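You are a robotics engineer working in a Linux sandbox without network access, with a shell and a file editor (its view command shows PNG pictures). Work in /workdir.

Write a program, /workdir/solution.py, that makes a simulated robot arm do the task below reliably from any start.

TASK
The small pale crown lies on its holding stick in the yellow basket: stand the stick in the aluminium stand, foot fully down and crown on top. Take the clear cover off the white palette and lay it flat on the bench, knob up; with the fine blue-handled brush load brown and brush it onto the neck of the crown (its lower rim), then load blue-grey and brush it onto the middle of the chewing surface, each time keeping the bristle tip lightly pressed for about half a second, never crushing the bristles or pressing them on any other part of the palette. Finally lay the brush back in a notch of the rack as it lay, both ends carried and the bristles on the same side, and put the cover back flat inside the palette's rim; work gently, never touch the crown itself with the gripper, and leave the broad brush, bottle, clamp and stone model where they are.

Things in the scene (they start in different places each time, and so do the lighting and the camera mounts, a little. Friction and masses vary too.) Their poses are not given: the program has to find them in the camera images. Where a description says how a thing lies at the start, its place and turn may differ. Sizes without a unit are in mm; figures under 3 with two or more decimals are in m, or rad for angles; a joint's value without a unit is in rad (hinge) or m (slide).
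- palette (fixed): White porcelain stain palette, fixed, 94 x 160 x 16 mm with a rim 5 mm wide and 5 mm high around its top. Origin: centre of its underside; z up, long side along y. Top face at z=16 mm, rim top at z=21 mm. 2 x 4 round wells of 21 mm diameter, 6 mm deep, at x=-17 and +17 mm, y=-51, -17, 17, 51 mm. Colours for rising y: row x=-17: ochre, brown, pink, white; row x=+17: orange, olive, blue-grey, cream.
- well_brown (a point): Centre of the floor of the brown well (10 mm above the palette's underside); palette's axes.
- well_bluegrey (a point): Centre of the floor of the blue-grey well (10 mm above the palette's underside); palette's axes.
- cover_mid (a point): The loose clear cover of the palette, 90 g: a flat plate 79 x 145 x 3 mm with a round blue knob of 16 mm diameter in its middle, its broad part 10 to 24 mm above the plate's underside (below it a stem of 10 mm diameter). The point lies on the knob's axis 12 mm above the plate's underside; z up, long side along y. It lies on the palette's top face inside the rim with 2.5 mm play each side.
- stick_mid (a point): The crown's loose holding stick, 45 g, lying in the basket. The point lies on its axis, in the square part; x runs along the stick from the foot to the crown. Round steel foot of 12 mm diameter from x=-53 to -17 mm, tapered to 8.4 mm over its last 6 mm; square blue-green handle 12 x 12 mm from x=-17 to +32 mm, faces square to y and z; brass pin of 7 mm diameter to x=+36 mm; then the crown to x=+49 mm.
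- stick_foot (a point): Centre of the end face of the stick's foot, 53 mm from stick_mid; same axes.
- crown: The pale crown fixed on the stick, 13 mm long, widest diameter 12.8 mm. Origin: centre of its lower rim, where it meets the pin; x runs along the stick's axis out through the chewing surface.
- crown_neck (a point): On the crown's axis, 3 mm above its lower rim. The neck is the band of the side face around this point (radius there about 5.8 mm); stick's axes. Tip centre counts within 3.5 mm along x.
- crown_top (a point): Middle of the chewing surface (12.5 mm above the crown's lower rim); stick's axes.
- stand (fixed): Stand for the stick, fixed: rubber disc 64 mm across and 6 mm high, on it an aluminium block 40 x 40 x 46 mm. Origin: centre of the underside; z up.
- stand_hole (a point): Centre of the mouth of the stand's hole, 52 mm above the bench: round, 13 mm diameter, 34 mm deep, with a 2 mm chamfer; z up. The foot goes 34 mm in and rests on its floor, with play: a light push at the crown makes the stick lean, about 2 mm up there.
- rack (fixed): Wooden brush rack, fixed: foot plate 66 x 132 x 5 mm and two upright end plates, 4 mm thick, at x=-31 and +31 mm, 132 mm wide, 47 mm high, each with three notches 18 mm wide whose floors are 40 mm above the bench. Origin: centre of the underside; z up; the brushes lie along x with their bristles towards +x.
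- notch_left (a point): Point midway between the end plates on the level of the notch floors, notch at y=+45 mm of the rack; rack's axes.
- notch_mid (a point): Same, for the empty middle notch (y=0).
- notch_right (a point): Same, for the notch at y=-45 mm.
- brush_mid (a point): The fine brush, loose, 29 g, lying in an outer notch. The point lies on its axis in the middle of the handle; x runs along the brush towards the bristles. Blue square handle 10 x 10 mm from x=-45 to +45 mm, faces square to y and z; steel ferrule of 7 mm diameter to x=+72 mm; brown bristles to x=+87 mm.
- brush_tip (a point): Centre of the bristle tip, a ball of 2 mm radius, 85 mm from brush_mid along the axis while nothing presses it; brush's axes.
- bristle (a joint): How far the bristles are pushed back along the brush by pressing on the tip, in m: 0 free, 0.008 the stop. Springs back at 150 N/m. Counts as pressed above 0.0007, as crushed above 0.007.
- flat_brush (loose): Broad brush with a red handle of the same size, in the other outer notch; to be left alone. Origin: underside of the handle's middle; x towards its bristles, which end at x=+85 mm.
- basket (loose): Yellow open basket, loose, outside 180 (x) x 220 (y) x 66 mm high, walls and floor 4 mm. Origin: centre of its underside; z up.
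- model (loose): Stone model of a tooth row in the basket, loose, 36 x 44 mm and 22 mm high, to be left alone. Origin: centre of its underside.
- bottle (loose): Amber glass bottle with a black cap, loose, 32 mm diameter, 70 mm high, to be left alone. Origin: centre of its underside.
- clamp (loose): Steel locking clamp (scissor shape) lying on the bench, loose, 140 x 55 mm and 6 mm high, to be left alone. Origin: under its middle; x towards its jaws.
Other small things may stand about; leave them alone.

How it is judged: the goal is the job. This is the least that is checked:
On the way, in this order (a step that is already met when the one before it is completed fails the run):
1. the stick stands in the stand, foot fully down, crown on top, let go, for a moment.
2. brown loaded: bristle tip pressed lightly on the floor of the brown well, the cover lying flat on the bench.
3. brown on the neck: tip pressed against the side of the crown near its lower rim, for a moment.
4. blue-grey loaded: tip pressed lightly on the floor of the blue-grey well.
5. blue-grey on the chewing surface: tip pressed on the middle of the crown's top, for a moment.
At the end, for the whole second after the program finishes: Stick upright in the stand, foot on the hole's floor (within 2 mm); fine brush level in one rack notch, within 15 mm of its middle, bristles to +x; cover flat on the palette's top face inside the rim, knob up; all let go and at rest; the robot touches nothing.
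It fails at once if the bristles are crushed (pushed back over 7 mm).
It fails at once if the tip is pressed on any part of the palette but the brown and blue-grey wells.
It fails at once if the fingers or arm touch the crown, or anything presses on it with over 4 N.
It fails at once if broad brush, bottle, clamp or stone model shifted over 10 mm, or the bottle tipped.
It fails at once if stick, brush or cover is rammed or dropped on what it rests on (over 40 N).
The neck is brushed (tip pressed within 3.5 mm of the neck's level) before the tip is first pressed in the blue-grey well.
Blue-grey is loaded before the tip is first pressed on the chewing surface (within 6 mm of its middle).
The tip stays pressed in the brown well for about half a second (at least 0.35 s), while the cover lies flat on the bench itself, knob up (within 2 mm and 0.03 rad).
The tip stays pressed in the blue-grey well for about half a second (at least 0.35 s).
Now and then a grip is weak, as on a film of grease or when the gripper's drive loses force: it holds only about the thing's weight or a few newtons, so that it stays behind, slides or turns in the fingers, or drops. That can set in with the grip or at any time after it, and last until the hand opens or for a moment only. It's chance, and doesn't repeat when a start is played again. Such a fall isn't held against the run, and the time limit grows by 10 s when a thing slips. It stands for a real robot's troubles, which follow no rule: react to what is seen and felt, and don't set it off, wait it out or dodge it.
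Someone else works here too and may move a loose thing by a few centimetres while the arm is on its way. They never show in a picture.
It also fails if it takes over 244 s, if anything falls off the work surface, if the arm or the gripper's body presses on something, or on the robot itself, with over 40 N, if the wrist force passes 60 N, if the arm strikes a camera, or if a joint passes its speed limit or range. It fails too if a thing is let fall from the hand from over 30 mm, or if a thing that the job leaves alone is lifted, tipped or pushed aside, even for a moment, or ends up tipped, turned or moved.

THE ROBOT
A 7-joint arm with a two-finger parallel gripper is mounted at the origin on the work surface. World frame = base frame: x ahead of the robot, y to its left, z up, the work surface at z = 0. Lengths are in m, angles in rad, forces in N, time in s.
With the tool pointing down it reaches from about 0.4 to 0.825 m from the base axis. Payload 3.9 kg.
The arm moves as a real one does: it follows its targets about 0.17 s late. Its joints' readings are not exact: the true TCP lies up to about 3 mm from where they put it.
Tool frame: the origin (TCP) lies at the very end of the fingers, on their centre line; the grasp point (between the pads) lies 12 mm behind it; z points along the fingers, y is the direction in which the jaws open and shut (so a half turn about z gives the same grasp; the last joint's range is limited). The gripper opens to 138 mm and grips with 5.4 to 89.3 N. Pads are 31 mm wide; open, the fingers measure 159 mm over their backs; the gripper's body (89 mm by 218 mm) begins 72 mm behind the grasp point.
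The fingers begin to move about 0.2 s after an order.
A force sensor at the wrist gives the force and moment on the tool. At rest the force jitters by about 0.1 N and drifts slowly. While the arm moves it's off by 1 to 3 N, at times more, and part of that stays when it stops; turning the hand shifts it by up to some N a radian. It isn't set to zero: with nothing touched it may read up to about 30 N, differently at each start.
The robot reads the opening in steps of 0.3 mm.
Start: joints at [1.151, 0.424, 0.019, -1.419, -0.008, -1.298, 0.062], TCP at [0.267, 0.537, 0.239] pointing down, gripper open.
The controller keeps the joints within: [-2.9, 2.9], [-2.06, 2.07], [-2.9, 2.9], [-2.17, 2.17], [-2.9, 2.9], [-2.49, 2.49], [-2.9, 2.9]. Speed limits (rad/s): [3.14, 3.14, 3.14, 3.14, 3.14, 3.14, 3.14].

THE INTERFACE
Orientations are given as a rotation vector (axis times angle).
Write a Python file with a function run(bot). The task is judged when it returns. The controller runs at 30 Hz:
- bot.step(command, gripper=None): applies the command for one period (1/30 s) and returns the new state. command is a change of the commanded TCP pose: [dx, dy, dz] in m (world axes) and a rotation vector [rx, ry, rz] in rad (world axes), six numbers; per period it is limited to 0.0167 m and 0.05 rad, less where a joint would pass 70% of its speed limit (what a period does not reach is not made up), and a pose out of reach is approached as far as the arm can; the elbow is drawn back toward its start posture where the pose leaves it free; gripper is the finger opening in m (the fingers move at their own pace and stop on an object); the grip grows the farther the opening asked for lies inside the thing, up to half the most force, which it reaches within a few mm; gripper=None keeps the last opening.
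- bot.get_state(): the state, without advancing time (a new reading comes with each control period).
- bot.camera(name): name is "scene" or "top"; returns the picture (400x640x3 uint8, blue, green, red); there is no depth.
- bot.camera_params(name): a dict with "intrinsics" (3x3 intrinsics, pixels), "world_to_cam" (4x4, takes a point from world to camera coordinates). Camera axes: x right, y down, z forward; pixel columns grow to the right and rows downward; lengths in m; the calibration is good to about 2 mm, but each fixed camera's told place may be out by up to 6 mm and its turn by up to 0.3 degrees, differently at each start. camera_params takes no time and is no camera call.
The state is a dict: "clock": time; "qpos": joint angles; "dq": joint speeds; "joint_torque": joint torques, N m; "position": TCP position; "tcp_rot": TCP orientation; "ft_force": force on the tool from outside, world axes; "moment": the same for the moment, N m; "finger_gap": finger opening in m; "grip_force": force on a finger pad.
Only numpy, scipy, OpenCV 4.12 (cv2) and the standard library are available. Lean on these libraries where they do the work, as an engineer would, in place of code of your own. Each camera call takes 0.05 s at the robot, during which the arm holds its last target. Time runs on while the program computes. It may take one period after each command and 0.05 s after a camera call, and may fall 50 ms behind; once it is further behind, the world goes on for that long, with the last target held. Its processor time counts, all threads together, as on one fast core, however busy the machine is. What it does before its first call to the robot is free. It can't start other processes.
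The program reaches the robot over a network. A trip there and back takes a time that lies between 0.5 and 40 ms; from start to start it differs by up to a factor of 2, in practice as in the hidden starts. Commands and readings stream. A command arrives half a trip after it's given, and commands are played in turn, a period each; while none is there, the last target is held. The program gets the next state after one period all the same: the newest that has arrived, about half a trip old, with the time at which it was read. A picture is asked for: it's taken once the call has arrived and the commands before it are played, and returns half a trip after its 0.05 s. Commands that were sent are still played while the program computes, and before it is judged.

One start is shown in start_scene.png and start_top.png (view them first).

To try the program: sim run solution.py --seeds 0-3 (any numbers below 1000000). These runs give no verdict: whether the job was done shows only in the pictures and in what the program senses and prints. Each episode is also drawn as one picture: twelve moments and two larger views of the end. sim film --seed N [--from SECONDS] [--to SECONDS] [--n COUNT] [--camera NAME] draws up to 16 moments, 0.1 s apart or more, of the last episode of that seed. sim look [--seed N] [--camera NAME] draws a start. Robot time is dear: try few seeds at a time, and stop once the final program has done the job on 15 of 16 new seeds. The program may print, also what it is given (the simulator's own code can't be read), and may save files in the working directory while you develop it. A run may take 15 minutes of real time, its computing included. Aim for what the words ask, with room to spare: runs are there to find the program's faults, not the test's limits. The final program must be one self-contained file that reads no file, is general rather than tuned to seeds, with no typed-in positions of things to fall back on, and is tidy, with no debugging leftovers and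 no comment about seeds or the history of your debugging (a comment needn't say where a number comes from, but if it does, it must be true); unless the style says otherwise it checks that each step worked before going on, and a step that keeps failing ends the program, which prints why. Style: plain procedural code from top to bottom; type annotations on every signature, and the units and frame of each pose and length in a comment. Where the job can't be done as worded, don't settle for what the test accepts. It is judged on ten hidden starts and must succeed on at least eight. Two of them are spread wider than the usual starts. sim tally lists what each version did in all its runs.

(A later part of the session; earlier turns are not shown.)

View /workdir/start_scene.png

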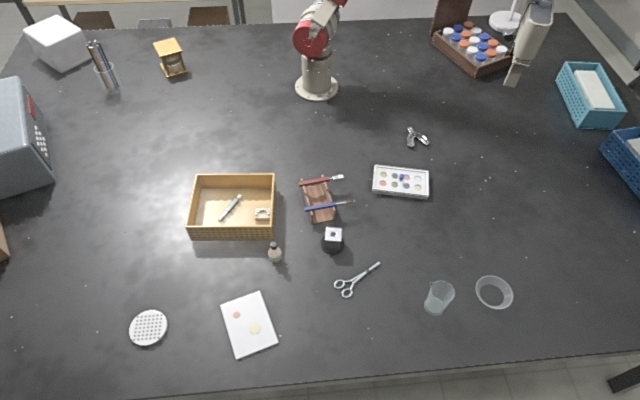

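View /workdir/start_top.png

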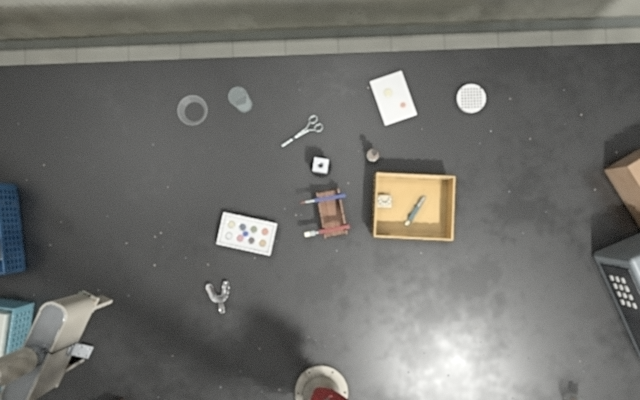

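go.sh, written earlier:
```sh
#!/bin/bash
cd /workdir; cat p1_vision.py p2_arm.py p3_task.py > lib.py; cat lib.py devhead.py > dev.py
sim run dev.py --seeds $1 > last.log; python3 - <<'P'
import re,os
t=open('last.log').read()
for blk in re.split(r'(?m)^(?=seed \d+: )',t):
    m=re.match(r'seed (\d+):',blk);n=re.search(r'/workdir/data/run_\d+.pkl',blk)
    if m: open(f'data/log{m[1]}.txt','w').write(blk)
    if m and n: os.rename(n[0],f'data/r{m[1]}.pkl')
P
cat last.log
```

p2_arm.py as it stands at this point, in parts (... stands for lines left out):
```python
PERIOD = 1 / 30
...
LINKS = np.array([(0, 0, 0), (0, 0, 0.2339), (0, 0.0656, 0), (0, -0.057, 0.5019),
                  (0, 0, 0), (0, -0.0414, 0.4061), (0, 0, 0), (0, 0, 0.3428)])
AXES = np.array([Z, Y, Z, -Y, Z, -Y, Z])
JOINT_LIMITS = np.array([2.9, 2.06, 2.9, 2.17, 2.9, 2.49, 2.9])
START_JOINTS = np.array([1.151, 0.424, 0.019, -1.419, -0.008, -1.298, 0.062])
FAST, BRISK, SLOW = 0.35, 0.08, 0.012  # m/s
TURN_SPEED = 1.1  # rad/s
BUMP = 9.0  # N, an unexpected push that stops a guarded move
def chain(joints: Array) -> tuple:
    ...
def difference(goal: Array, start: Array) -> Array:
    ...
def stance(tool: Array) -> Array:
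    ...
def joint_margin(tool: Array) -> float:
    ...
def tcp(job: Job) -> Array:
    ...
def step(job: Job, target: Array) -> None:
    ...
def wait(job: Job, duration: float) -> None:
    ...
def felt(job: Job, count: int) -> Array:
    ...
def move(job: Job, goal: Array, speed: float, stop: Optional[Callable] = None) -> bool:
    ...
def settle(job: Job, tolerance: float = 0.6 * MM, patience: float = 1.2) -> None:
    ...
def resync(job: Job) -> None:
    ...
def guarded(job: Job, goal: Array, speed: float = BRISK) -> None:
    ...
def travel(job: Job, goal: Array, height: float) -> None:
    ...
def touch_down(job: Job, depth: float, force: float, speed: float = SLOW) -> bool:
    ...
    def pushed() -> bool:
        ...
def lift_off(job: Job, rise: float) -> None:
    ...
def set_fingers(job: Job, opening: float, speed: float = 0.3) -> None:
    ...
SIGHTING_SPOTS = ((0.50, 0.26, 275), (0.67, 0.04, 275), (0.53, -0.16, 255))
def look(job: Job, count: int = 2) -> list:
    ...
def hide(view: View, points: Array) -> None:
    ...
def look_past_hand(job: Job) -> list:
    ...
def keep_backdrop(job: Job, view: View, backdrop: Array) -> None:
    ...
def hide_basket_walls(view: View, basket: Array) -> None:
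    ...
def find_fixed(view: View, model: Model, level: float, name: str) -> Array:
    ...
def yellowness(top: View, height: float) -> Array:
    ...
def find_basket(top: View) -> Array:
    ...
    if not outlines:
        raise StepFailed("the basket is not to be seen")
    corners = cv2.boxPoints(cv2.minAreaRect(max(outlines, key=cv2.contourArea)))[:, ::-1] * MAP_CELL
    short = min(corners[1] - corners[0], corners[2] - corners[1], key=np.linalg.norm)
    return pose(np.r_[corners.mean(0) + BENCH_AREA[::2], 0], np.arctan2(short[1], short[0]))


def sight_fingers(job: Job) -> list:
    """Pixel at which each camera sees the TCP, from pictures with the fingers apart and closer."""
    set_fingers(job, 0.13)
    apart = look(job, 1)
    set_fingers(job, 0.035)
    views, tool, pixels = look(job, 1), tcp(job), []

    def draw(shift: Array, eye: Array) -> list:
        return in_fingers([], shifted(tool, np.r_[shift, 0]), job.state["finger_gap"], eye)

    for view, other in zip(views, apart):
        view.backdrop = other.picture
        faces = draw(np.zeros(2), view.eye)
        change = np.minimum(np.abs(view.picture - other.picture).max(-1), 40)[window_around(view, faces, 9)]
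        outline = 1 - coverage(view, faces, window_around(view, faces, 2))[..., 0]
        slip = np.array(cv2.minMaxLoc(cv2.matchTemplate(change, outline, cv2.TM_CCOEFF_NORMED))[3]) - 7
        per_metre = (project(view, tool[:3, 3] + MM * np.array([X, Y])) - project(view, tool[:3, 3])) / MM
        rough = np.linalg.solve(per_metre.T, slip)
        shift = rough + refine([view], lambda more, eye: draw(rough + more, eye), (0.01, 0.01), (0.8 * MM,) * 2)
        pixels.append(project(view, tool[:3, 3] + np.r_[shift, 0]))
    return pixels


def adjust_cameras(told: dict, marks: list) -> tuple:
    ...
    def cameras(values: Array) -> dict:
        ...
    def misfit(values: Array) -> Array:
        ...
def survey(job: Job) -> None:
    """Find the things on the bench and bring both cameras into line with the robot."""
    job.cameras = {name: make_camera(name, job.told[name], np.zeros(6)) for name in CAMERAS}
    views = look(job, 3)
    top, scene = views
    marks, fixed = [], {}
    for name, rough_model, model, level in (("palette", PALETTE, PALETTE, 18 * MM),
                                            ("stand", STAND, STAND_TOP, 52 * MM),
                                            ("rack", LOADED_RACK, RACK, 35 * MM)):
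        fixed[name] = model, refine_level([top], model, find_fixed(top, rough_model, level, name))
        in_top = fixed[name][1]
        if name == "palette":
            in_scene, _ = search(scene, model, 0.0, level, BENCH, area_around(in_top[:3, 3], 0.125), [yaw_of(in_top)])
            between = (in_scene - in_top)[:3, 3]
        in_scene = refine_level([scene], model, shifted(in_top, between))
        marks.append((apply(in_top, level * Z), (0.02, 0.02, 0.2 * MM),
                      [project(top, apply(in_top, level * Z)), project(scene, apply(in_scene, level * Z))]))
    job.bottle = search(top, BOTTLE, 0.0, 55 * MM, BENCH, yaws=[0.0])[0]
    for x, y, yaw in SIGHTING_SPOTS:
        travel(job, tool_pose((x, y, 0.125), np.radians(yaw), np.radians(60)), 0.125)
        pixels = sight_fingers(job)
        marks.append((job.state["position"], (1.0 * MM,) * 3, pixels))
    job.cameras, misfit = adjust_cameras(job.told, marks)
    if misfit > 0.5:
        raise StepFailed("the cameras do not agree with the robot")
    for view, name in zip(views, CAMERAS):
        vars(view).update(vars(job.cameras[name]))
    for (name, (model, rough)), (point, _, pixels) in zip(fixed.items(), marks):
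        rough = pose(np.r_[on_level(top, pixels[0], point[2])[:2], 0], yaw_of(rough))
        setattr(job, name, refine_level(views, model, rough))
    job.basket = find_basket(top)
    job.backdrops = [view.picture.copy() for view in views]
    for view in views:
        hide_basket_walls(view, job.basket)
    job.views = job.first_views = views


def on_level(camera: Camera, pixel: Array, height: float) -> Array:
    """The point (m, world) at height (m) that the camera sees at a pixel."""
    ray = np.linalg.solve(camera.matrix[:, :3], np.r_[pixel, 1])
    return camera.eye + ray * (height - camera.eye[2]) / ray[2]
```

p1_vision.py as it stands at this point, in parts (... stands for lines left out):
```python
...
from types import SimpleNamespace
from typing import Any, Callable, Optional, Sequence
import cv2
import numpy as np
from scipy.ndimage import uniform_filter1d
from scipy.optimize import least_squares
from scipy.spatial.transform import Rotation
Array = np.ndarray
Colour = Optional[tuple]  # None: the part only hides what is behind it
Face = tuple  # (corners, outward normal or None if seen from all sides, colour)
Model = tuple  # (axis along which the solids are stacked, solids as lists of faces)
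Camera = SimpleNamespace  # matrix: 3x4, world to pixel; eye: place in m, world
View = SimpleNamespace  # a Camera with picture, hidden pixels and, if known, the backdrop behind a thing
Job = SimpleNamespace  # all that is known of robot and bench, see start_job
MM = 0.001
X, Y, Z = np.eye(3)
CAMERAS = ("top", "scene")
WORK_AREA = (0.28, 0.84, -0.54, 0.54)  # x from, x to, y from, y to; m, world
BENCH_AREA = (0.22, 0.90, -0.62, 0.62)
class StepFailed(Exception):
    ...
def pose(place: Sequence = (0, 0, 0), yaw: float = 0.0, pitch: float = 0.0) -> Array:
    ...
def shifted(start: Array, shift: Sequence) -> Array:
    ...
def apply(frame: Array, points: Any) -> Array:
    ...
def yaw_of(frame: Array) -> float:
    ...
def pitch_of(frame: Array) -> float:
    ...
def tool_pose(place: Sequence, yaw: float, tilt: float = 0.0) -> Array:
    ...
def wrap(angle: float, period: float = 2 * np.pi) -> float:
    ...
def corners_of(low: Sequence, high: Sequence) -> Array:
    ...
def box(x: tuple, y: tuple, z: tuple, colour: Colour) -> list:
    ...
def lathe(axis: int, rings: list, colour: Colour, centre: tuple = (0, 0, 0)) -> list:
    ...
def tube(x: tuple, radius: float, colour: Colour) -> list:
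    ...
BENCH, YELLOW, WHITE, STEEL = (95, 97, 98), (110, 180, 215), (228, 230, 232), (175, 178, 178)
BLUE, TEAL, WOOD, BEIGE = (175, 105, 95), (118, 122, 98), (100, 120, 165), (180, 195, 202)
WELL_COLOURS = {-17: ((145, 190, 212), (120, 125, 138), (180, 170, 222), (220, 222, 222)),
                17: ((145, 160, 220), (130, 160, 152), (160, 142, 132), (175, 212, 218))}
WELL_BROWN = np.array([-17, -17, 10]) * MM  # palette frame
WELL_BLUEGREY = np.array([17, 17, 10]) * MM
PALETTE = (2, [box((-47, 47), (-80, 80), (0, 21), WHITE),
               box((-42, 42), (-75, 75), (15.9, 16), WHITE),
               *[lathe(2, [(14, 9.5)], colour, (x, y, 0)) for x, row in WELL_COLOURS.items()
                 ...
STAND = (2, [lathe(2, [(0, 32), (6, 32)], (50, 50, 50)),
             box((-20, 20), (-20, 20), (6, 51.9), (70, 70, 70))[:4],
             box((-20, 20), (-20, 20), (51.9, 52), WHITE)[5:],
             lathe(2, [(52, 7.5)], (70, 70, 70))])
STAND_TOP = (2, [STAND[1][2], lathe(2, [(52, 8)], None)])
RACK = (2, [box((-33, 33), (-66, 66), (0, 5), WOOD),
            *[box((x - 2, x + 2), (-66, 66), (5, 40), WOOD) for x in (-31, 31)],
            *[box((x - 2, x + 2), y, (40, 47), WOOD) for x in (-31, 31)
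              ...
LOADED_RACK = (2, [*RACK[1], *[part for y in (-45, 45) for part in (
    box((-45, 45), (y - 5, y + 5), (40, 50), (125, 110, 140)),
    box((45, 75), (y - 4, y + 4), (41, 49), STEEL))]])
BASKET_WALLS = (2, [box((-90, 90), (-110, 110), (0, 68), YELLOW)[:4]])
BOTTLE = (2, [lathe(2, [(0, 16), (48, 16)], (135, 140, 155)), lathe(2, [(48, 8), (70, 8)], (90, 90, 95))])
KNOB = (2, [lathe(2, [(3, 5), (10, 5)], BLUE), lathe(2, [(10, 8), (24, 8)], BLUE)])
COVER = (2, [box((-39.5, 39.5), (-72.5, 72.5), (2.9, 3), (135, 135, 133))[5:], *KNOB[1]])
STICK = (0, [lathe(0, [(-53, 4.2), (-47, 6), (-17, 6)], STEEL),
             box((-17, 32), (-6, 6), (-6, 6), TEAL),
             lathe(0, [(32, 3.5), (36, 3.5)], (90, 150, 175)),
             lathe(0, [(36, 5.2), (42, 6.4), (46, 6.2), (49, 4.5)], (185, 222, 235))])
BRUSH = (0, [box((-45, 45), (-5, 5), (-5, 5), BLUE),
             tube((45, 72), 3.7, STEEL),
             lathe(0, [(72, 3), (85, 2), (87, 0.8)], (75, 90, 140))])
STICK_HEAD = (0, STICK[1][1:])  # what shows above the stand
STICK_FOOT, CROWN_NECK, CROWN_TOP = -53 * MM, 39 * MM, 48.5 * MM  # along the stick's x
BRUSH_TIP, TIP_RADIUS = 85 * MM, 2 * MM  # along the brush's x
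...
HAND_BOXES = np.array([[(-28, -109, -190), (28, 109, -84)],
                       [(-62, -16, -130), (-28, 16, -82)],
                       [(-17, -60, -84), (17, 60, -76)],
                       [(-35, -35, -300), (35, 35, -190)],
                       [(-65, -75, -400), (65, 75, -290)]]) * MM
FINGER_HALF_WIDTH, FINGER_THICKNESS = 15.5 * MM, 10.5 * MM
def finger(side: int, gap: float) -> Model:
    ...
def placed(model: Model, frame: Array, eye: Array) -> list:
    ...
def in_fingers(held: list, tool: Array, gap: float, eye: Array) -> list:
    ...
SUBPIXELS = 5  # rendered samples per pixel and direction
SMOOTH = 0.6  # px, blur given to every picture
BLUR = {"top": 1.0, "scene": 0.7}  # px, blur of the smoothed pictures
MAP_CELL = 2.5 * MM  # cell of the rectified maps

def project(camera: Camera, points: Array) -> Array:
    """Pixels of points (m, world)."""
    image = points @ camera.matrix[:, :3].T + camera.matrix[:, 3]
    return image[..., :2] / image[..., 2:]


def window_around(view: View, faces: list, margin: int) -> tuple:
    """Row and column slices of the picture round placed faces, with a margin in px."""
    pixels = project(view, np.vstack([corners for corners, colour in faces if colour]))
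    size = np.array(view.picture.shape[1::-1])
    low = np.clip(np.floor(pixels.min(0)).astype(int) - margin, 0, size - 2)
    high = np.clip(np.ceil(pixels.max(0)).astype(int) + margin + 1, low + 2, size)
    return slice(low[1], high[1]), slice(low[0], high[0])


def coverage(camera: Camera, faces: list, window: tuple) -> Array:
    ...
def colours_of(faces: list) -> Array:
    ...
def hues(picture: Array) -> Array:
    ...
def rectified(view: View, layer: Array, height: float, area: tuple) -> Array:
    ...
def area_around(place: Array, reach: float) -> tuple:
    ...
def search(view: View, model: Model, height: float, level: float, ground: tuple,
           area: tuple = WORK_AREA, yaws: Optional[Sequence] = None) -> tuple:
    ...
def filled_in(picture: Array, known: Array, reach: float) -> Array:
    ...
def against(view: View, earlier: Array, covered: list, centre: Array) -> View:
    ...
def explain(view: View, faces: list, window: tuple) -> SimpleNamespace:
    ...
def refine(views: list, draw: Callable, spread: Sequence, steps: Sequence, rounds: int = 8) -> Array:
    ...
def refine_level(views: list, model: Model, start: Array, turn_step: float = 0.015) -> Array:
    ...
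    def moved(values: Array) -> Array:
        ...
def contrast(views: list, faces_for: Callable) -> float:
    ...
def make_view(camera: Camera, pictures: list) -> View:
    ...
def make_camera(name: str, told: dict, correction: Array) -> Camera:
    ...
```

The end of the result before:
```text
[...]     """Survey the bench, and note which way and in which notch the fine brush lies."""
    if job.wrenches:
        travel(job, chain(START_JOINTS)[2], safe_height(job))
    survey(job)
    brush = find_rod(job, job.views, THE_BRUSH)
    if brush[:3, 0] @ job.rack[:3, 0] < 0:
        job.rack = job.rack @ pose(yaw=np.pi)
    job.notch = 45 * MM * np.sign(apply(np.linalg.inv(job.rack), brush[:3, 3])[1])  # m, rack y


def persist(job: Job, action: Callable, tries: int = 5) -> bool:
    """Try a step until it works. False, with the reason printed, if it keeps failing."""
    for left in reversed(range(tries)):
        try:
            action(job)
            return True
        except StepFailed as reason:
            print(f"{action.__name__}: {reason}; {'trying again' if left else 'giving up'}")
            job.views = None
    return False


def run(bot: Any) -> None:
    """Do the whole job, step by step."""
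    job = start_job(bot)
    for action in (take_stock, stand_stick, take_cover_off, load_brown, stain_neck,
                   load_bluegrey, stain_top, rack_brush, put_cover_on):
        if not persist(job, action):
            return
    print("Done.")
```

```bash
cd /workdir && cat t10.py; cat rep.py; nproc; sim tally | tail -30
```

```text
import pickle,numpy as np,cv2,lib as S,sys
from dbg import *
from multiprocessing import Pool
cv2.setNumThreads(1);np.set_printoptions(precision=1,suppress=True,linewidth=200);N=[];S.note=lambda *a:N.append(' '.join(map(str,a)))
class Bot:
    def __init__(s,d): s.d=d
    def camera(s,n): return s.d[n][0]
    def camera_params(s,n): return s.d[n+'_p']
    def get_state(s): return s.d['state']
    def step(s,*a): return s.d['state']
S.SIGHTING_SPOTS=();adj=S.adjust_cameras;ff=S.search
def adj2(t,m):
    r=adj(t,[(p,(.0005,.0005,.0002),x) for p,_,x in m]);N.append('mis %.2f'%r[1]);return r
def ff2(*a,**k):
    r=ff(*a,**k);N.append('%.2f'%r[1]);return r
S.adjust_cameras=adj2;S.search=ff2
def f(s):
    N.clear();d=pickle.load(open(f'data/s{s}.pkl','rb'));j=S.start_job(Bot(d));im=d['top'][0].copy();bad=''
    try:
        S.take_stock(j);V=j.views;st=S.find_rod(j,V,S.THE_STICK);br=S.find_rod(j,V,S.THE_BRUSH);cv=S.find_cover(j,V);sp=S.free_spot(j,V,j.palette[:3,3]);j.clutter=S.basket_clutter(j,V[0],st)
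        kn=S.apply(np.linalg.inv(j.palette),cv[:3,3])[:2]*1e3;b=np.linalg.inv(j.rack)@br;sb=S.apply(np.linalg.inv(j.basket),st[:3,3])[:2]*1e3
        if abs(S.yaw_of(j.palette))>.4: bad+=' PAL'
        if abs(kn).max()>4: bad+=' KNOB'
        if abs(S.yaw_of(j.rack)-1.57)>.4 or abs(b[0,3])>.007 or abs(abs(b[1,3])-.045)>.0025 or abs(S.yaw_of(b))>.04: bad+=' RACK'
        if st[0,0]>0 or abs(sb).max()>50: bad+=' STICK'
        if not(.58<j.stand[0,3]<.75) or not(.6<j.bottle[0,3]<.77 and -.22<j.bottle[1,3]<-.07): bad+=f' STAND/BOTTLE {j.bottle[:2,3]*1e3}'
        if 'mis' in N[5] and float(N[5][4:])>.2: bad+=' MIS'
        sc=[float(x) for x in N if x[:2]=='0.']
        S.take=lambda j,t,fr,v,tool,*a:setattr(j,'grip',np.linalg.inv(tool)@fr)
        S.clear_views=lambda j:V
        S.take_stick(j)
        if not 100<len(j.clutter)<400: bad+=f' CLUT{len(j.clutter)}'
        if np.linalg.norm(sb)>25: bad+=' BASKET'
        def lu(j,plan): plan();raise KeyError
        S.line_up_or_set_down=lu;S.line_up=lu;j.held=S.THE_STICK
        try:S.insert_stick(j)
        except KeyError:pass
        j.stick_is_up=True;S.move=lambda *a:0;S.take_cover(j,cv,V);j.cover_on_bench=sp;S.take_brush(j);j.held=S.THE_BRUSH
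        for a in(S.load_brown,S.stain_neck,S.stain_top,S.rack_brush):
            try:a(j)
            except KeyError:pass
        cost=[x for x in dict.fromkeys(N) if 'cost' in x and float(x.split('cost ')[1][:3])>.9]
        return s,bad,sc,f'{s}{bad} kn{kn} b{b[:2,3]*1e3} {np.degrees(S.yaw_of(b)):.1f} {sc} {cost}' if bad or cost else ''
    except S.StepFailed as e: return s,'FAIL',None,f'{s} FAIL {e} {N}'
r=Pool(4).map(f,range(int(sys.argv[1]),int(sys.argv[2])));print('\n'.join(x[3] for x in r if x[3]));print(np.min([x[2] for x in r if x[2] and len(x[2])==8],0)*100)
import pickle,numpy as np,cv2,lib as S
from dbg import *
cv2.setNumThreads(1);np.set_printoptions(precision=1,suppress=True,linewidth=200)
S.note=print
def load(s): return pickle.load(open(f'data/r{s}.pkl','rb'))
def restore(l):
    j=S.Job(**l['job']);j.held={None:None,'stick':S.THE_STICK,'brush':S.THE_BRUSH,'cover':S.THE_COVER}[j.held];V=[]
    for k,c in enumerate(S.CAMERAS):
        p=l['pics'][k].astype('f4');V.append(S.View(**vars(j.cameras[c]),picture=p,hidden=np.unpackbits(l['hidden'][k]).reshape(400,640)>0,backdrop=l['back'][k].astype('f4') if l['back'] else p*0))
    return j,V
4
version 1, cap.py: 2 runs, on seeds 0-1; peak wrist force 0 N, highest fall 0 mm, largest shift of a thing to be left alone 0 mm
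version 2, cap.py: 22 runs, on seeds 2-23; peak wrist force 0 N, highest fall 0 mm, largest shift of a thing to be left alone 0 mm
version 3, ex1.py: 1 runs, on seeds 2; peak wrist force 12 N, highest fall 0 mm, largest shift of a thing to be left alone 0 mm
version 4, dev.py: 1 runs, on seeds 2; peak wrist force 9 N, highest fall 0 mm, largest shift of a thing to be left alone 0 mm
version 5, dev.py: 2 runs, on seeds 2-3; peak wrist force 9 N, highest fall 1 mm, largest shift of a thing to be left alone 0 mm
version 6, dev.py: 4 runs, on seeds 2-5; peak wrist force 10 N, highest fall 0 mm, largest shift of a thing to be left alone 0 mm
version 7, dev.py: 8 runs, on seeds 3-10; peak wrist force 12 N, highest fall 1 mm, largest shift of a thing to be left alone 0 mm
version 8, cap.py: 96 runs, on seeds 24-119; peak wrist force 0 N, highest fall 0 mm, largest shift of a thing to be left alone 0 mm
The program as it stands hasn't run.
```

```bash
cd /workdir && python3 -c "
import pickle,cv2,numpy as np
ims=[pickle.load(open(f'data/s{s}.pkl','rb'))['top'][0] for s in (75,29)]
cv2.imwrite('o.png',cv2.resize(np.vstack(ims),None,fx=1.5,fy=1.5))"
```

View /workdir/o.png

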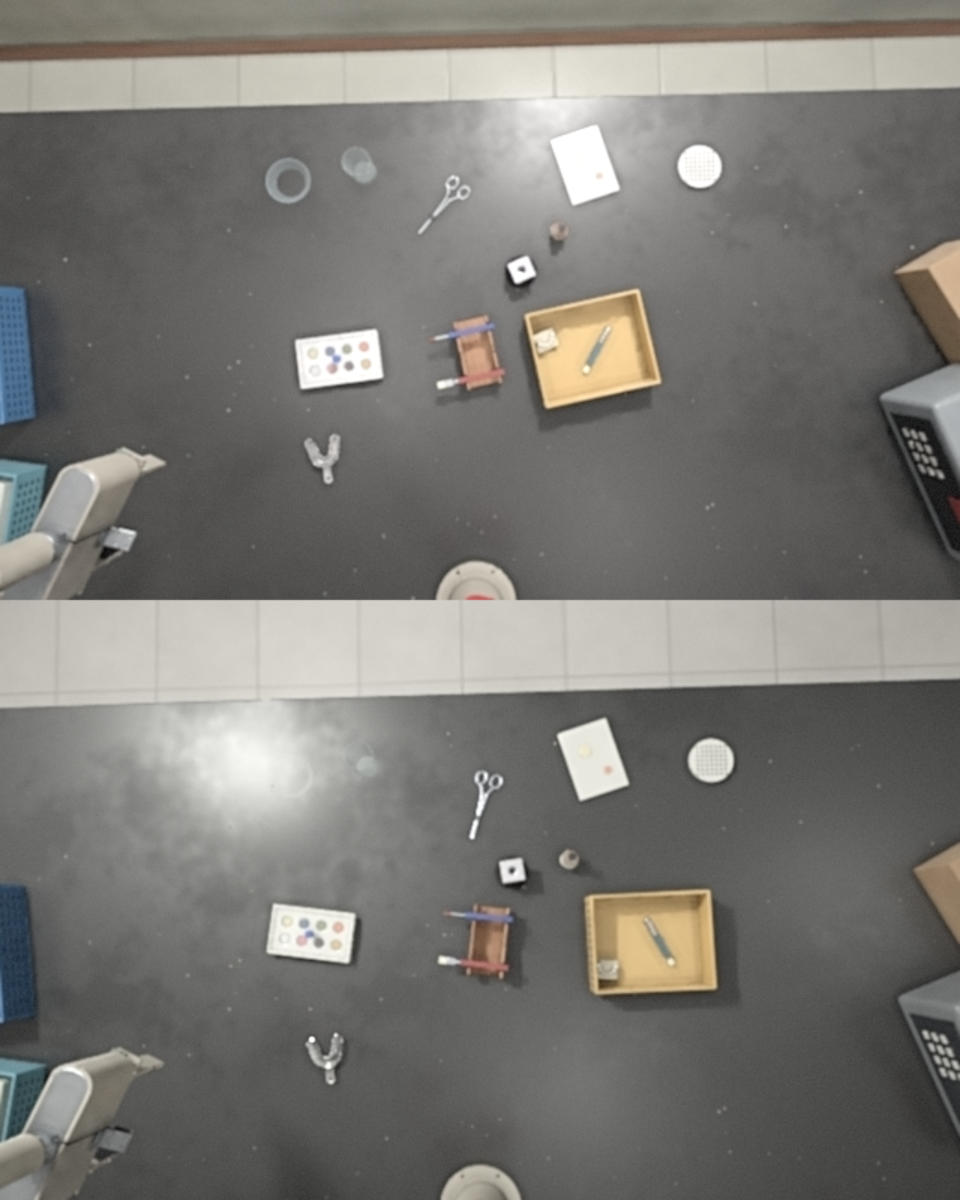

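```bash
cd /workdir && python3 - <<'P'
s=open('p2_arm.py').read()
s=s.replace('''    job.bottle = search(top, BOTTLE, 0.0, 55 * MM, BENCH, yaws=[0.0])[0]
''','')
s=s.replace('''    job.basket = find_basket(top)
    job.backdrops''','''    job.basket = find_basket(top)
    job.bottle = find_bottle(job, top)
    job.backdrops''')
s=s.replace('''def sight_fingers(job''','''def find_bottle(job: Job, top: View) -> Array:
    """Pose of the bottle, sought with the rack and the basket, which are coloured alike, painted out."""
    bare = View(matrix=top.matrix, hidden=np.zeros_like(top.hidden))
    hide(bare, apply(job.rack, corners_of((-0.09, -0.07, 0), (0.09, 0.07, 0.05))))
    hide(bare, apply(job.basket, corners_of((-0.094, -0.114, 0), (0.094, 0.114, 0.066))))
    bare.picture = np.where(bare.hidden[..., None], filled_in(top.picture, ~bare.hidden, 12), top.picture)
    return search(bare, BOTTLE, 0.0, 55 * MM, BENCH, yaws=[0.0])[0]


def sight_fingers(job''')
i=s.index('def on_level'); ol=s[i:]; s=s[:i].rstrip()+'\n'
open('p2_arm.py','w').write(s)
v=open('p1_vision.py').read()
v=v.replace('def window_around(',ol.rstrip()+'\n\n\ndef window_around(',1)
open('p1_vision.py','w').write(v)
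P
cat p1_vision.py p2_arm.py p3_task.py > lib.py; sed -i "/BASKET'/d;/CLUT/d" t10.py; OMP_NUM_THREADS=1 python3 t10.py 0 120 | cut -c1-330
```

```text
9 kn[0.4 0.9] b[ -1.1 -43.2] 1.3 [0.92, 0.87, 0.92, 0.69, 0.69, 0.63, 0.85, 0.63] ['take the brush cost 1.1 yaw -82 tilt -15 open 36 clear 19 margin 0.42']
17 RACK kn[ 1.2 -1.4] b[ 2.3 42.1] -1.4 [0.88, 0.89, 0.94, 0.66, 0.69, 0.71, 0.81, 0.71] []
29 kn[-0.7 -1.8] b[  4.3 -43.7] -0.4 [0.93, 0.87, 0.93, 0.73, 0.73, 0.62, 0.87, 0.62] ['take the brush cost 2.4 yaw -98 tilt 8 open 36 clear 9 margin 0.37']
30 kn[1.5 2.5] b[ -3.6 -44.8] 0.1 [0.86, 0.85, 0.95, 0.75, 0.74, 0.57, 0.83, 0.57] ['take the brush cost 1.1 yaw -84 tilt -15 open 36 clear 18 margin 0.37']
33 kn[ 0.1 -0.2] b[ -0.2 -45.5] -0.1 [0.93, 0.86, 0.92, 0.76, 0.71, 0.61, 0.86, 0.61] ['take the brush cost 1.2 yaw 96 tilt 58 open 36 clear 10 margin 0.67']
37 kn[-1.   0.8] b[  0.5 -44.4] 0.2 [0.9, 0.9, 0.93, 0.72, 0.69, 0.64, 0.87, 0.64] ['take the brush cost 1.5 yaw -97 tilt 0 open 36 clear 12 margin 0.30']
39 kn[0.9 1.8] b[  1.4 -43.2] -2.1 [0.92, 0.86, 0.9, 0.74, 0.65, 0.64, 0.86, 0.64] ['take the brush cost 1.5 yaw -92 tilt 0 open 36 clear 15 margin 0.38']
41 RACK kn[1.1 0.3] b[ -1.4 -45.1] -2.4 [0.93, 0.84, 0.89, 0.78, 0.64, 0.6, 0.83, 0.6] []
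45 kn[-0.1  0.6] b[ -0.5 -45.8] -0.9 [0.93, 0.62, 0.94, 0.76, 0.73, 0.63, 0.8, 0.63] ['take the brush cost 1.9 yaw 88 tilt 58 open 36 clear 8 margin 0.49']
72 kn[ 2.2 -2. ] b[  5.6 -43.7] -1.0 [0.9, 0.86, 0.91, 0.71, 0.67, 0.61, 0.8, 0.61] ['take the brush cost 1.6 yaw -89 tilt 0 open 36 clear 12 margin 0.49']
74 RACK kn[ 0.9 -0.3] b[-2.1 47.5] -0.5 [0.9, 0.84, 0.89, 0.66, 0.67, 0.69, 0.83, 0.69] []
91 RACK kn[ 0.7 -1.1] b[ 4.  42.4] -0.7 [0.77, 0.83, 0.92, 0.69, 0.7, 0.62, 0.83, 0.62] []
102 kn[1.8 0.7] b[  1.3 -44. ] 0.3 [0.91, 0.83, 0.9, 0.75, 0.54, 0.55, 0.8, 0.55] ['take the brush cost 1.3 yaw -78 tilt -7 open 36 clear 12 margin 0.57']
110 RACK kn[-0.4  3. ] b[ -1.6 -43.6] -2.4 [0.9, 0.83, 0.92, 0.69, 0.6, 0.71, 0.79, 0.71] []
118 kn[-1.3 -2.5] b[  4.5 -44.2] -0.0 [0.88, 0.81, 0.94, 0.71, 0.72, 0.7, 0.84, 0.7] ['take the brush cost 1.6 yaw -88 tilt 0 open 36 clear 14 margin 0.33']
[77. 62. 84. 66. 50. 49. 63. 49.]
```

```bash
cd /workdir && sim run --help | head -20; ./go.sh 29,45,68,75 | grep -v -e drawn -e printed -e " pal " -e workdir | cut -c1-220
```

```text
usage: sim run [-h] [--seeds SEEDS] [--film] program

positional arguments:
  program

options:
  -h, --help     show this help message and exit
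  --seeds SEEDS
  --film
seed 29: ran (207.74 s, 14.12 s of it while the program computed)
  peaks (forces smoothed over 0.04 s; joint_speed as a share of its limit): {'wrist_N': 9.13, 'joint_speed': 0.45}
      12.5 calib misfit 0.12
      12.5 found brush ([550.2 -26.9  45. ] y82.4 p0.0)
      12.5 found stick ([ 496.8 -355.9   10. ] y-151.9 p0.0)
      12.5 take the stick cost 0.4 yaw -152 tilt -11 open 36 clear 11 margin 0.47
      22.7 inspect firm [-1.6 -0.7  2.4 -0.8  0.4  2.5] loose [-2.  -0.7  2.4 -3.5  3.3 94.1] gain 269 SLIPPED
      22.7 took stick gap 11.8 force 45
      28.4 inspect firm [-0.6  1.  -0.5  1.7 -0.9 -1.4] loose [-0.8  1.3 -0.6  1.8 -1.4 -6.8] gain 176 
      34.2 inserted at [1.8 0.  1.5]
      40.6 cover ([524.8 318.4  16. ] y-7.9 p0.0)
      48.1 touch False [524.8 318.3  23.6] F [-0.   0.2  0.1]
      49.6 took cover gap 15.0 force 45
      55.3 bench level 0.4 [670.1 289.9   0.4] yaw -7.9
      61.4 cover ([670.9 289.8   0. ] y-8.6 p0.0)
      61.4 found brush ([550.4 -26.6  45. ] y82.0 p0.0)
      61.4 take the brush cost 2.4 yaw 82 tilt 58 open 36 clear 7 margin 0.53
      70.6 touch False [550.8 -23.8  45.8] F [ 0.   0.1 -0.2]
      72.7 inspect firm [ 0.3 -1.8 -0.8 -0.2  1.1  0.1] loose [ 0.3 -1.7 -1.  -0.3  1.7  5.3] gain 15 
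      72.7 took brush gap 9.8 force 45
      78.3 inspect firm [-1.5  2.6 -1.1  0.3  1.  -0.8] loose [-1.6  2.7 -1.4  0.3  1.2 -2.8] gain -3 
      80.2 inspect firm [-0.1  1.9  0.1 -0.4 -0.3 -9.2] loose [ -0.4   2.1  -0.3  -2.5  -0.6 -19.2] gain 139 
      86.1 dab True now 3.9 give 5.3 lever [ 1.1 -6.   9.4]
      92.5 inspect firm [ 0.8  0.6 -0.1  1.2  0.7 -8.6] loose [  1.1   0.5   0.2   1.7  -1.4 -47.5] gain 368 
      92.5 lean [0.8 0.7 3. ]
      95.1 inspect firm [ 0.3 -1.5  0.2  0.7  1.4 -4.4] loose [ 0.4 -1.6  0.   0.7  1.7 -5.6] gain -36 
     100.7 dab True now 3.4 give 3.8 lever [  2.  -15.1  -4.5]
     106.8 inspect firm [-1.2  1.9 -1.7  0.3 -0.  -4.1] loose [-1.4  2.  -1.9 -0.  -0.3 -9.7] gain 170 
     108.7 inspect firm [-1.7  3.5 -1.5 -1.4 -1.4 -4.5] loose [ -2.5   3.9  -2.6  -1.9  -1.5 -10.5] gain 634 
     114.3 dab True now 3.5 give 5.1 lever [  1.7 -10.3  12.7]
     119.0 inspect firm [ 0.4  0.1  0.9 -0.6  1.4 -4.4] loose [ 0.7  0.1  1.  12.1  2.5 28.4] gain 723 SLIPPED
     119.0 !! line_up the brush has shifted in the fingers
    stain_top: the brush has shifted in the fingers; trying again
     119.0 !! line_up there is no room to lay the brush in the rack
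     126.0 inspect firm [-1.8  1.  -4.4 -6.2 -1.8  0.4] loose [  -2.     1.    -4.6  -13.8   -6.  -113.5] gain 3235 SLIPPED
     131.3 inspect firm [-2.6  2.4 -3.   2.6 -0.6  3.2] loose [-2.8  2.7 -3.3  3.5 -0.6  2.5] gain 143 
    stain_top: there is no room to lay the brush in the rack; trying again
     138.3 resting True [392.9 438.4   6.3] pitch 1 scores 22437 23834
     138.3 found brush ([392.9 439.3   5. ] y-98.1 p0.0)
     148.4 regrip 0.00981 5.924137160181999
     150.0 regrip 0.00981 5.925037935376167
     152.8 inspect firm [-0.4  1.2 -2.1 -0.1  1.8 -1.7] loose [-0.6  1.3 -2.7  0.2  3.   6.7] gain 173 
     152.8 took brush gap 9.2 force 45
     159.0 inspect firm [ 0.2  0.9  0.   1.4 -0.2  3.2] loose [ 0.3  0.6 -0.4  1.   0.   8.3] gain 158 
     159.0 lean [0.8 2.6 3.6]
     161.8 inspect firm [ 0.4  0.7  0.1  1.2  0.  -1. ] loose [ 0.6  0.9  0.4  1.5 -0.1 -3.6] gain -30 
     167.8 dab True now 6.3 give 3.8 lever [ 1.3 -5.7 15. ]
     168.8 lay the brush in the rack cost 0.5 yaw 83 tilt 40 open 26 clear 15 margin 0.35
     173.2 inspect firm [-0.5 -2.  -0.1 -0.4  0.3 -1.2] loose [-0.5 -2.  -0.2 -0.6  0.1 -8.8] gain 11 
     176.6 brush short [ 0.  -0.1  0.8]
     183.0 resting True [506.8 -24.6  46.5] pitch -1 scores 21090 23063
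     183.0 found brush ([506.5 -25.4  45. ] y81.5 p0.0)
     183.0 cover ([670.9 289.8   0. ] y-8.6 p0.0)
     192.3 touch False [670.9 289.7   8. ] F [-0.3  0.  -0.1]
     193.8 took cover gap 15.0 force 45
     196.7 cover hand err [ 0.2  0.7 -0. ]
     200.3 cover short [ 0.2 -0.4 -0.1]
     206.2 cover ([525.  317.8  16. ] y-7.9 p0.0)
    Done.
     206.2 end
seed 45: ran (191.52 s, 18.12 s of it while the program computed)
  peaks (forces smoothed over 0.04 s; joint_speed as a share of its limit): {'wrist_N': 9.95, 'joint_speed': 0.49}
      12.3 calib misfit 0.11
      12.3 found brush ([519.9  18.8  45. ] y88.4 p0.0)
      12.3 found stick ([ 510.6 -345.2   10. ] y-168.2 p0.0)
      12.3 take the stick cost 0.5 yaw -168 tilt -11 open 36 clear 11 margin 0.42
      22.5 inspect firm [ 1.2 -1.4  1.5  0.5  0.7  1.4] loose [ 2.6 -1.1  1.8 -0.6  3.5 27.6] gain 189 
      22.5 took stick gap 11.8 force 45
      28.4 inspect firm [-0.4  0.7 -0.7  2.3  0.8  4.9] loose [-0.2  0.5 -0.7  2.8  1.1 12. ] gain -197 
      35.3 inserted at [0.4 0.2 2.7]
      41.5 cover ([527.4 276.4  16. ] y10.9 p0.0)
      49.0 touch False [527.4 276.2  23.6] F [ 0.4 -0.4  0.1]
      50.5 took cover gap 15.0 force 45
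      56.2 bench level 0.5 [680.1 329.9   0.5] yaw 10.9
      62.8 cover ([679.9 329.5   0. ] y11.0 p0.0)
      62.8 found brush ([520.   18.8  45. ] y88.6 p0.0)
      62.8 take the brush cost 2.0 yaw 89 tilt 58 open 36 clear 7 margin 0.47
      72.1 touch False [520.2  27.6  45.8] F [0.  0.  0.1]
      74.3 inspect firm [-0.8 -3.  -2.2  0.4  1.4 -3.9] loose [-0.8 -3.1 -2.4  0.2  1.6 -9.7] gain 194 
      74.3 took brush gap 9.8 force 45
      79.8 inspect firm [-1.9  2.1  0.7  2.8 -0.1 -8.9] loose [ -2.1   2.    0.8   3.3   0.3 -17.6] gain -107 
      81.8 inspect firm [-1.3  1.8  1.3  2.2  0.2 -5.6] loose [-1.4  2.   1.4  2.9  0.5 -8.8] gain 40 
      87.6 dab True now 4.3 give 5.3 lever [26.3 -2.4  9.9]
      93.4 inspect firm [ 1.5 -1.4 -1.1  0.9  3.   0.9] loose [ 1.4 -1.  -1.8  1.   4.  14.8] gain 138 
      93.4 lean [-1.9  0.1  2.9]
      96.0 inspect firm [ 0.8 -2.6 -1.5  0.3  2.7 -0.6] loose [ 0.9 -2.6 -1.8  0.2  3.4  8.6] gain 29 
     102.1 dab True now 4.2 give 7.4 lever [ 26.6 -11.3  -5. ]
     107.9 inspect firm [-2.2  2.5 -0.2  2.4  0.  -5.7] loose [ -2.6   2.7  -0.4   2.7   0.6 -19.7] gain 410 
     109.9 inspect firm [ 1.5  0.6  4.1  2.2  0.2 -9.3] loose [  1.5   0.6   4.6   2.7   0.6 -27.7] gain 490 
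     115.6 dab True now 3.9 give 5.3 lever [28.1 -5.8 11.7]
     119.9 inspect firm [-0.2  0.2  1.2 -0.2  0.4  4. ] loose [-0.2  0.2  1.4 -3.5  0.6  7.7] gain 187 
     119.9 lean [-0.6  0.6  5.8]
     122.1 inspect firm [-0.2  1.   1.3  1.5 -0.7 -1. ] loose [-0.1  1.   1.5  2.4 -0.9 -4.7] gain 46 
     128.1 dab True now 5.8 give 3.9 lever [27.8 -6.8 12.3]
     129.2 lay the brush in the rack cost 0.8 yaw 89 tilt 58 open 26 clear 10 margin 0.36
     133.3 inspect firm [-0.4 -1.8 -2.  -1.5  2.3 -2.6] loose [-0.4 -1.2 -3.  -3.   3.7 -0.4] gain 199 
     137.0 brush short [-0.  -0.1 -0.1]
     143.3 resting False [473.7  22.7  57.4] pitch 10 scores 23065 25679
     143.3 found brush ([473.7  22.7  56.4] y90.1 p10.4)
    rack_brush: the brush does not lie in its notch; trying again
     146.9 resting False [473.8  22.1  55.6] pitch 7 scores 22403 24440
     146.9 found brush ([473.8  22.1  54.6] y90.0 p7.4)
     146.9 resting False [473.8  22.1  55.6] pitch 7 scores 22403 24440
     146.9 found brush ([473.8  22.1  54.6] y90.0 p7.4)
     157.9 likeness 0.00 of 0
     160.2 touch False [473.8  36.6  50.2] F [ 0.6  0.1 -0.3]
     162.3 inspect firm [-0.1 -1.9 -2.5  0.8  0.4 -6.7] loose [ -0.2  -1.8  -4.    0.5  -1.2 -78.2] gain 625 
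     162.3 took brush gap 9.2 force 45
     162.3 lay the brush in the rack cost 0.5 yaw 89 tilt 40 open 26 clear 15 margin 0.28
     166.7 inspect firm [ 0.6 -2.3 -2.3  0.5  1.  -6.6] loose [  0.8  -1.8  -3.3   0.1   0.2 -68. ] gain 461 
     169.0 brush short [ 0.2  0.2 12.6]
    rack_brush: the brush did not go into the notch; trying again
     169.7 lay the brush in the rack cost 0.5 yaw 89 tilt 40 open 26 clear 15 margin 0.28
     173.5 inspect firm [ 0.6 -2.2 -2.4  0.2  1.1 -7.4] loose [  0.4  -2.   -3.8   0.2   0.6 -65. ] gain 488 
     175.8 brush short [ 0.2  0.3 12.3]
    rack_brush: the brush did not go into the notch; trying again
     176.5 lay the brush in the rack cost 0.5 yaw 89 tilt 40 open 26 clear 15 margin 0.28
     180.2 inspect firm [ 0.7 -2.3 -2.2  0.4  1.  -8.3] loose [  0.5  -1.5  -4.   -0.1   0.7 -69.8] gain 391 
     182.6 brush short [ 0.2  0.3 12.3]
    rack_brush: the brush did not go into the notch; trying again
     183.3 lay the brush in the rack cost 0.5 yaw 89 tilt 40 open 26 clear 15 margin 0.28
     187.0 inspect firm [ 0.6 -2.5 -2.3  0.5  0.9 -7.8] loose [  0.7  -2.   -3.3   0.5   0.2 -64.4] gain 452 
     189.4 brush short [ 0.2  0.3 12.3]
    rack_brush: the brush did not go into the notch; giving up
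     190.1 end
seed 68: ran (167.5 s, 10.71 s of it while the program computed)
  peaks (forces smoothed over 0.04 s; joint_speed as a share of its limit): {'wrist_N': 9.51, 'joint_speed': 0.55}
      12.6 calib misfit 0.13
      12.6 found brush ([430.  -61.4  45. ] y80.0 p0.0)
      12.6 found stick ([ 513.4 -357.1   10. ] y-135.2 p0.0)
      12.6 take the stick cost 0.3 yaw -135 tilt -11 open 36 clear 12 margin 0.56
      22.4 inspect firm [ 0.9 -0.1  0.4  2.9  0.3  1.5] loose [ 2.1  0.8  0.3  4.8 -1.5 58.3] gain 329 
      22.4 took stick gap 11.8 force 45
      28.0 inspect firm [-0.6  0.1 -1.   2.5  0.5 -3.7] loose [ -0.6  -0.2  -1.2   2.7   0.6 -13.4] gain 120 
      35.0 inserted at [0.2 0.2 1.7]
      41.3 cover ([506.7 311.3  16. ] y4.4 p0.0)
      48.7 touch False [506.7 311.2  23.6] F [ 0.2 -0.1 -0.1]
      50.2 took cover gap 15.0 force 45
      55.9 bench level 0.5 [650.1 349.9   0.5] yaw 4.4
      62.5 cover ([650.3 349.7   0. ] y4.5 p0.0)
      62.5 found brush ([430.  -61.5  45. ] y80.0 p0.0)
      71.3 touch False [432.7 -46.8  42.6] F [-0.2  0.2  0.3]
      73.5 inspect firm [-0.3 -2.8 -0.9  1.9  0.1 -1.2] loose [-0.7 -3.  -1.1  3.5 -1.5 -5.2] gain 100 
      73.5 took brush gap 9.8 force 45
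      79.4 inspect firm [-0.1  0.3 -1.1  1.7  0.8 -7.6] loose [ -0.2   0.3  -1.2   2.2   1.2 -20.2] gain 258 
      81.3 inspect firm [-0.3  0.1 -1.2  2.   1.1 -1.8] loose [-0.5  0.1 -1.5  3.8  1.5 -3.2] gain 187 
      86.5 dab True now 1.3 give 4.4 lever [-13.4   0.7   8.2]
      92.6 inspect firm [-0.7  0.6 -1.6  2.  -0.1 -0.4] loose [ -0.9   0.3  -2.2   3.1  -1.7 -30. ] gain 85 
      92.6 lean [ 0.  -0.9  4.3]
      95.7 inspect firm [ 0.3 -1.8 -0.9  2.1  0.9 -0.4] loose [ 0.3 -2.2 -1.1  3.   1.7  6. ] gain 78 
     101.6 dab True now 4.0 give 5.4 lever [-12.   -6.3   7.1]
     107.7 inspect firm [-0.5 -0.  -1.7  2.1  0.6 -1.7] loose [-0.8  0.3 -1.9  3.   0.7 -1.9] gain 364 
     109.6 inspect firm [-0.1  0.3 -1.1  2.2  0.7 -3. ] loose [ -0.1   0.2  -1.1   3.2   1.1 -24.5] gain -356 
     114.8 dab True now 1.1 give 4.5 lever [-13.1   3.2   6.2]
     119.3 inspect firm [-0.2  0.3 -0.7  3.7  0.8  0.6] loose [-0.2  0.2 -0.8  3.9  1.   1.6] gain -47 
     119.3 lean [0.3 2.7 5.2]
     121.2 inspect firm [ 0.2  0.8 -0.1  3.9  1.  -4.4] loose [ 0.1  0.8 -0.3  4.3  1.1 -8.5] gain 180 
     126.6 dab True now 3.0 give 4.2 lever [-13.1   0.7   6.2]
     132.5 inspect firm [ 0.6 -2.6 -0.3  2.4  1.7 -6.4] loose [  1.2  -2.6  -0.1   2.8   1.1 -40.5] gain 300 
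     136.0 touch True [432.5 -44.5  41.8] F [-1.8 -0.9  9.7]
     136.0 brush short [ 0.  -0.1 -0.1]
     142.5 resting True [429.8 -57.6  44.2] pitch -0 scores 22300 22616
     142.5 found brush ([429.7 -58.6  45. ] y78.7 p0.0)
     142.5 cover ([650.3 349.7   0. ] y4.5 p0.0)
     152.1 touch False [650.3 349.5   8.1] F [0.1 0.1 0.4]
     153.6 took cover gap 15.0 force 45
     156.4 cover hand err [ 0.1  0.4 -0. ]
     160.0 cover short [ 0.1 -0.3 -0.1]
     166.0 cover ([504.9 308.8  16. ] y4.4 p0.0)
    Done.
     166.0 end
seed 75: ran (169.22 s, 11.32 s of it while the program computed)
  peaks (forces smoothed over 0.04 s; joint_speed as a share of its limit): {'wrist_N': 11.02, 'joint_speed': 0.5}
      12.7 calib misfit 0.14
      12.7 found brush ([528.   -3.3  45. ] y99.8 p0.0)
      12.7 found stick ([ 484.6 -250.8   10. ] y149.5 p0.0)
      12.7 take the stick cost 0.3 yaw 150 tilt -11 open 36 clear 13 margin 0.14
      20.8 touch True [ 482.1 -249.4    7.3] F [-2.7  1.8  9.9]
      23.4 inspect firm [-0.5 -1.7 -0.  -0.1 -0.3  0.2] loose [ -0.6  -1.8  -0.3   7.2 -13.   74.5] gain 811 SLIPPED
      23.4 took stick gap 11.8 force 45
      29.8 inspect firm [-1.3 -0.4  0.2  4.1  0.2  1.7] loose [-1.4 -0.3  0.1  4.7 -0.1  2. ] gain -69 
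      35.9 inserted at [ 1.2 -0.  -0.2]
      42.4 cover ([478.5 262.   16. ] y6.4 p0.0)
      49.9 touch False [478.6 261.9  23.6] F [-0.1 -0.  -0. ]
      51.4 took cover gap 15.0 force 45
      57.1 bench level 0.5 [620.1 299.9   0.5] yaw 6.4
      63.2 cover ([619.4 297.4   0. ] y7.0 p0.0)
      63.2 found brush ([528.6  -4.7  45. ] y100.3 p0.0)
      68.1 likeness 0.00 of 0
      69.6 likeness 0.00 of 0
      71.8 touch False [526.    9.9  42.6] F [-0.  -0.2  0.4]
      74.0 inspect firm [-0.6 -2.3  0.8  0.9  0.4 -2.6] loose [ -0.7  -2.8   0.4   1.8  -0.5 -21.6] gain 56 
      74.0 took brush gap 9.8 force 45
      79.7 inspect firm [-1.4  0.2 -1.3  1.6  1.1 -8.3] loose [ -1.5   0.1  -1.5   2.1   1.2 -18.4] gain -84 
      81.6 inspect firm [-0.8 -0.2 -0.9  2.6  1.1 -5.8] loose [-1.  -0.1 -1.2  3.5  1.2 -9.6] gain -190 
      87.0 dab True now 1.5 give 4.7 lever [ 11.4   7.5 -12. ]
      94.6 inspect firm [ 0.2 -3.4  1.9  2.6  0.4 -0.5] loose [ 0.6 -3.7  2.5  3.2  1.1 17.6] gain 20 
      94.6 lean [-0.1 -0.5  3.3]
      97.2 inspect firm [ 0.6 -2.6  1.9  2.6  0.7 -1.9] loose [ 0.8 -3.   1.9  3.7  0.5 -9.2] gain 54 
     103.1 dab True now 4.4 give 5.3 lever [12.  14.4  3.3]
     109.2 inspect firm [-0.9 -0.1 -1.4  3.2  0.8 -2.9] loose [-1.  -0.1 -1.4  4.   0.9 -3.7] gain 32 
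     111.1 inspect firm [-0.2 -0.5 -0.9  2.   1.3 -3.5] loose [ 0.  -0.7 -0.6  2.8  1.5 -9.8] gain 35 
     116.3 dab True now 1.1 give 4.3 lever [ 11.1  10.7 -11.6]
     120.9 inspect firm [-0.6  0.2  1.9  4.4  0.5  5.2] loose [-0.6  0.3  2.2  5.6  0.2 16. ] gain 76 
     120.9 lean [-0.2  2.5  3.4]
     123.3 inspect firm [-0.6 -0.   1.8  4.7  0.5  4.8] loose [-0.6 -0.1  1.8  5.4  0.5  7.6] gain -129 
     128.9 dab True now 3.0 give 3.8 lever [ 10.6  10.8 -13.5]
     134.6 inspect firm [ 0.6 -2.8  1.1  2.3  0.4 -1.4] loose [  1.   -3.2   1.5   3.2  -0.3 -15. ] gain 173 
     138.0 brush short [ 0.  -0.1 -0.1]
     144.2 resting True [528.8  -5.8  46.3] pitch 1 scores 22747 23906
     144.2 found brush ([528.6  -4.8  45. ] y99.5 p0.0)
     144.2 cover ([619.4 297.4   0. ] y7.0 p0.0)
     153.7 touch False [619.4 297.2   8.1] F [ 0.1 -0.1  0. ]
     155.2 took cover gap 15.0 force 45
     158.0 cover hand err [-0.3 -0.8 -0. ]
     161.7 cover short [ 0.  -0.1 -0.1]
     167.7 cover ([475.1 260.   16. ] y6.4 p0.0)
    Done.
     167.7 end
4 run
```

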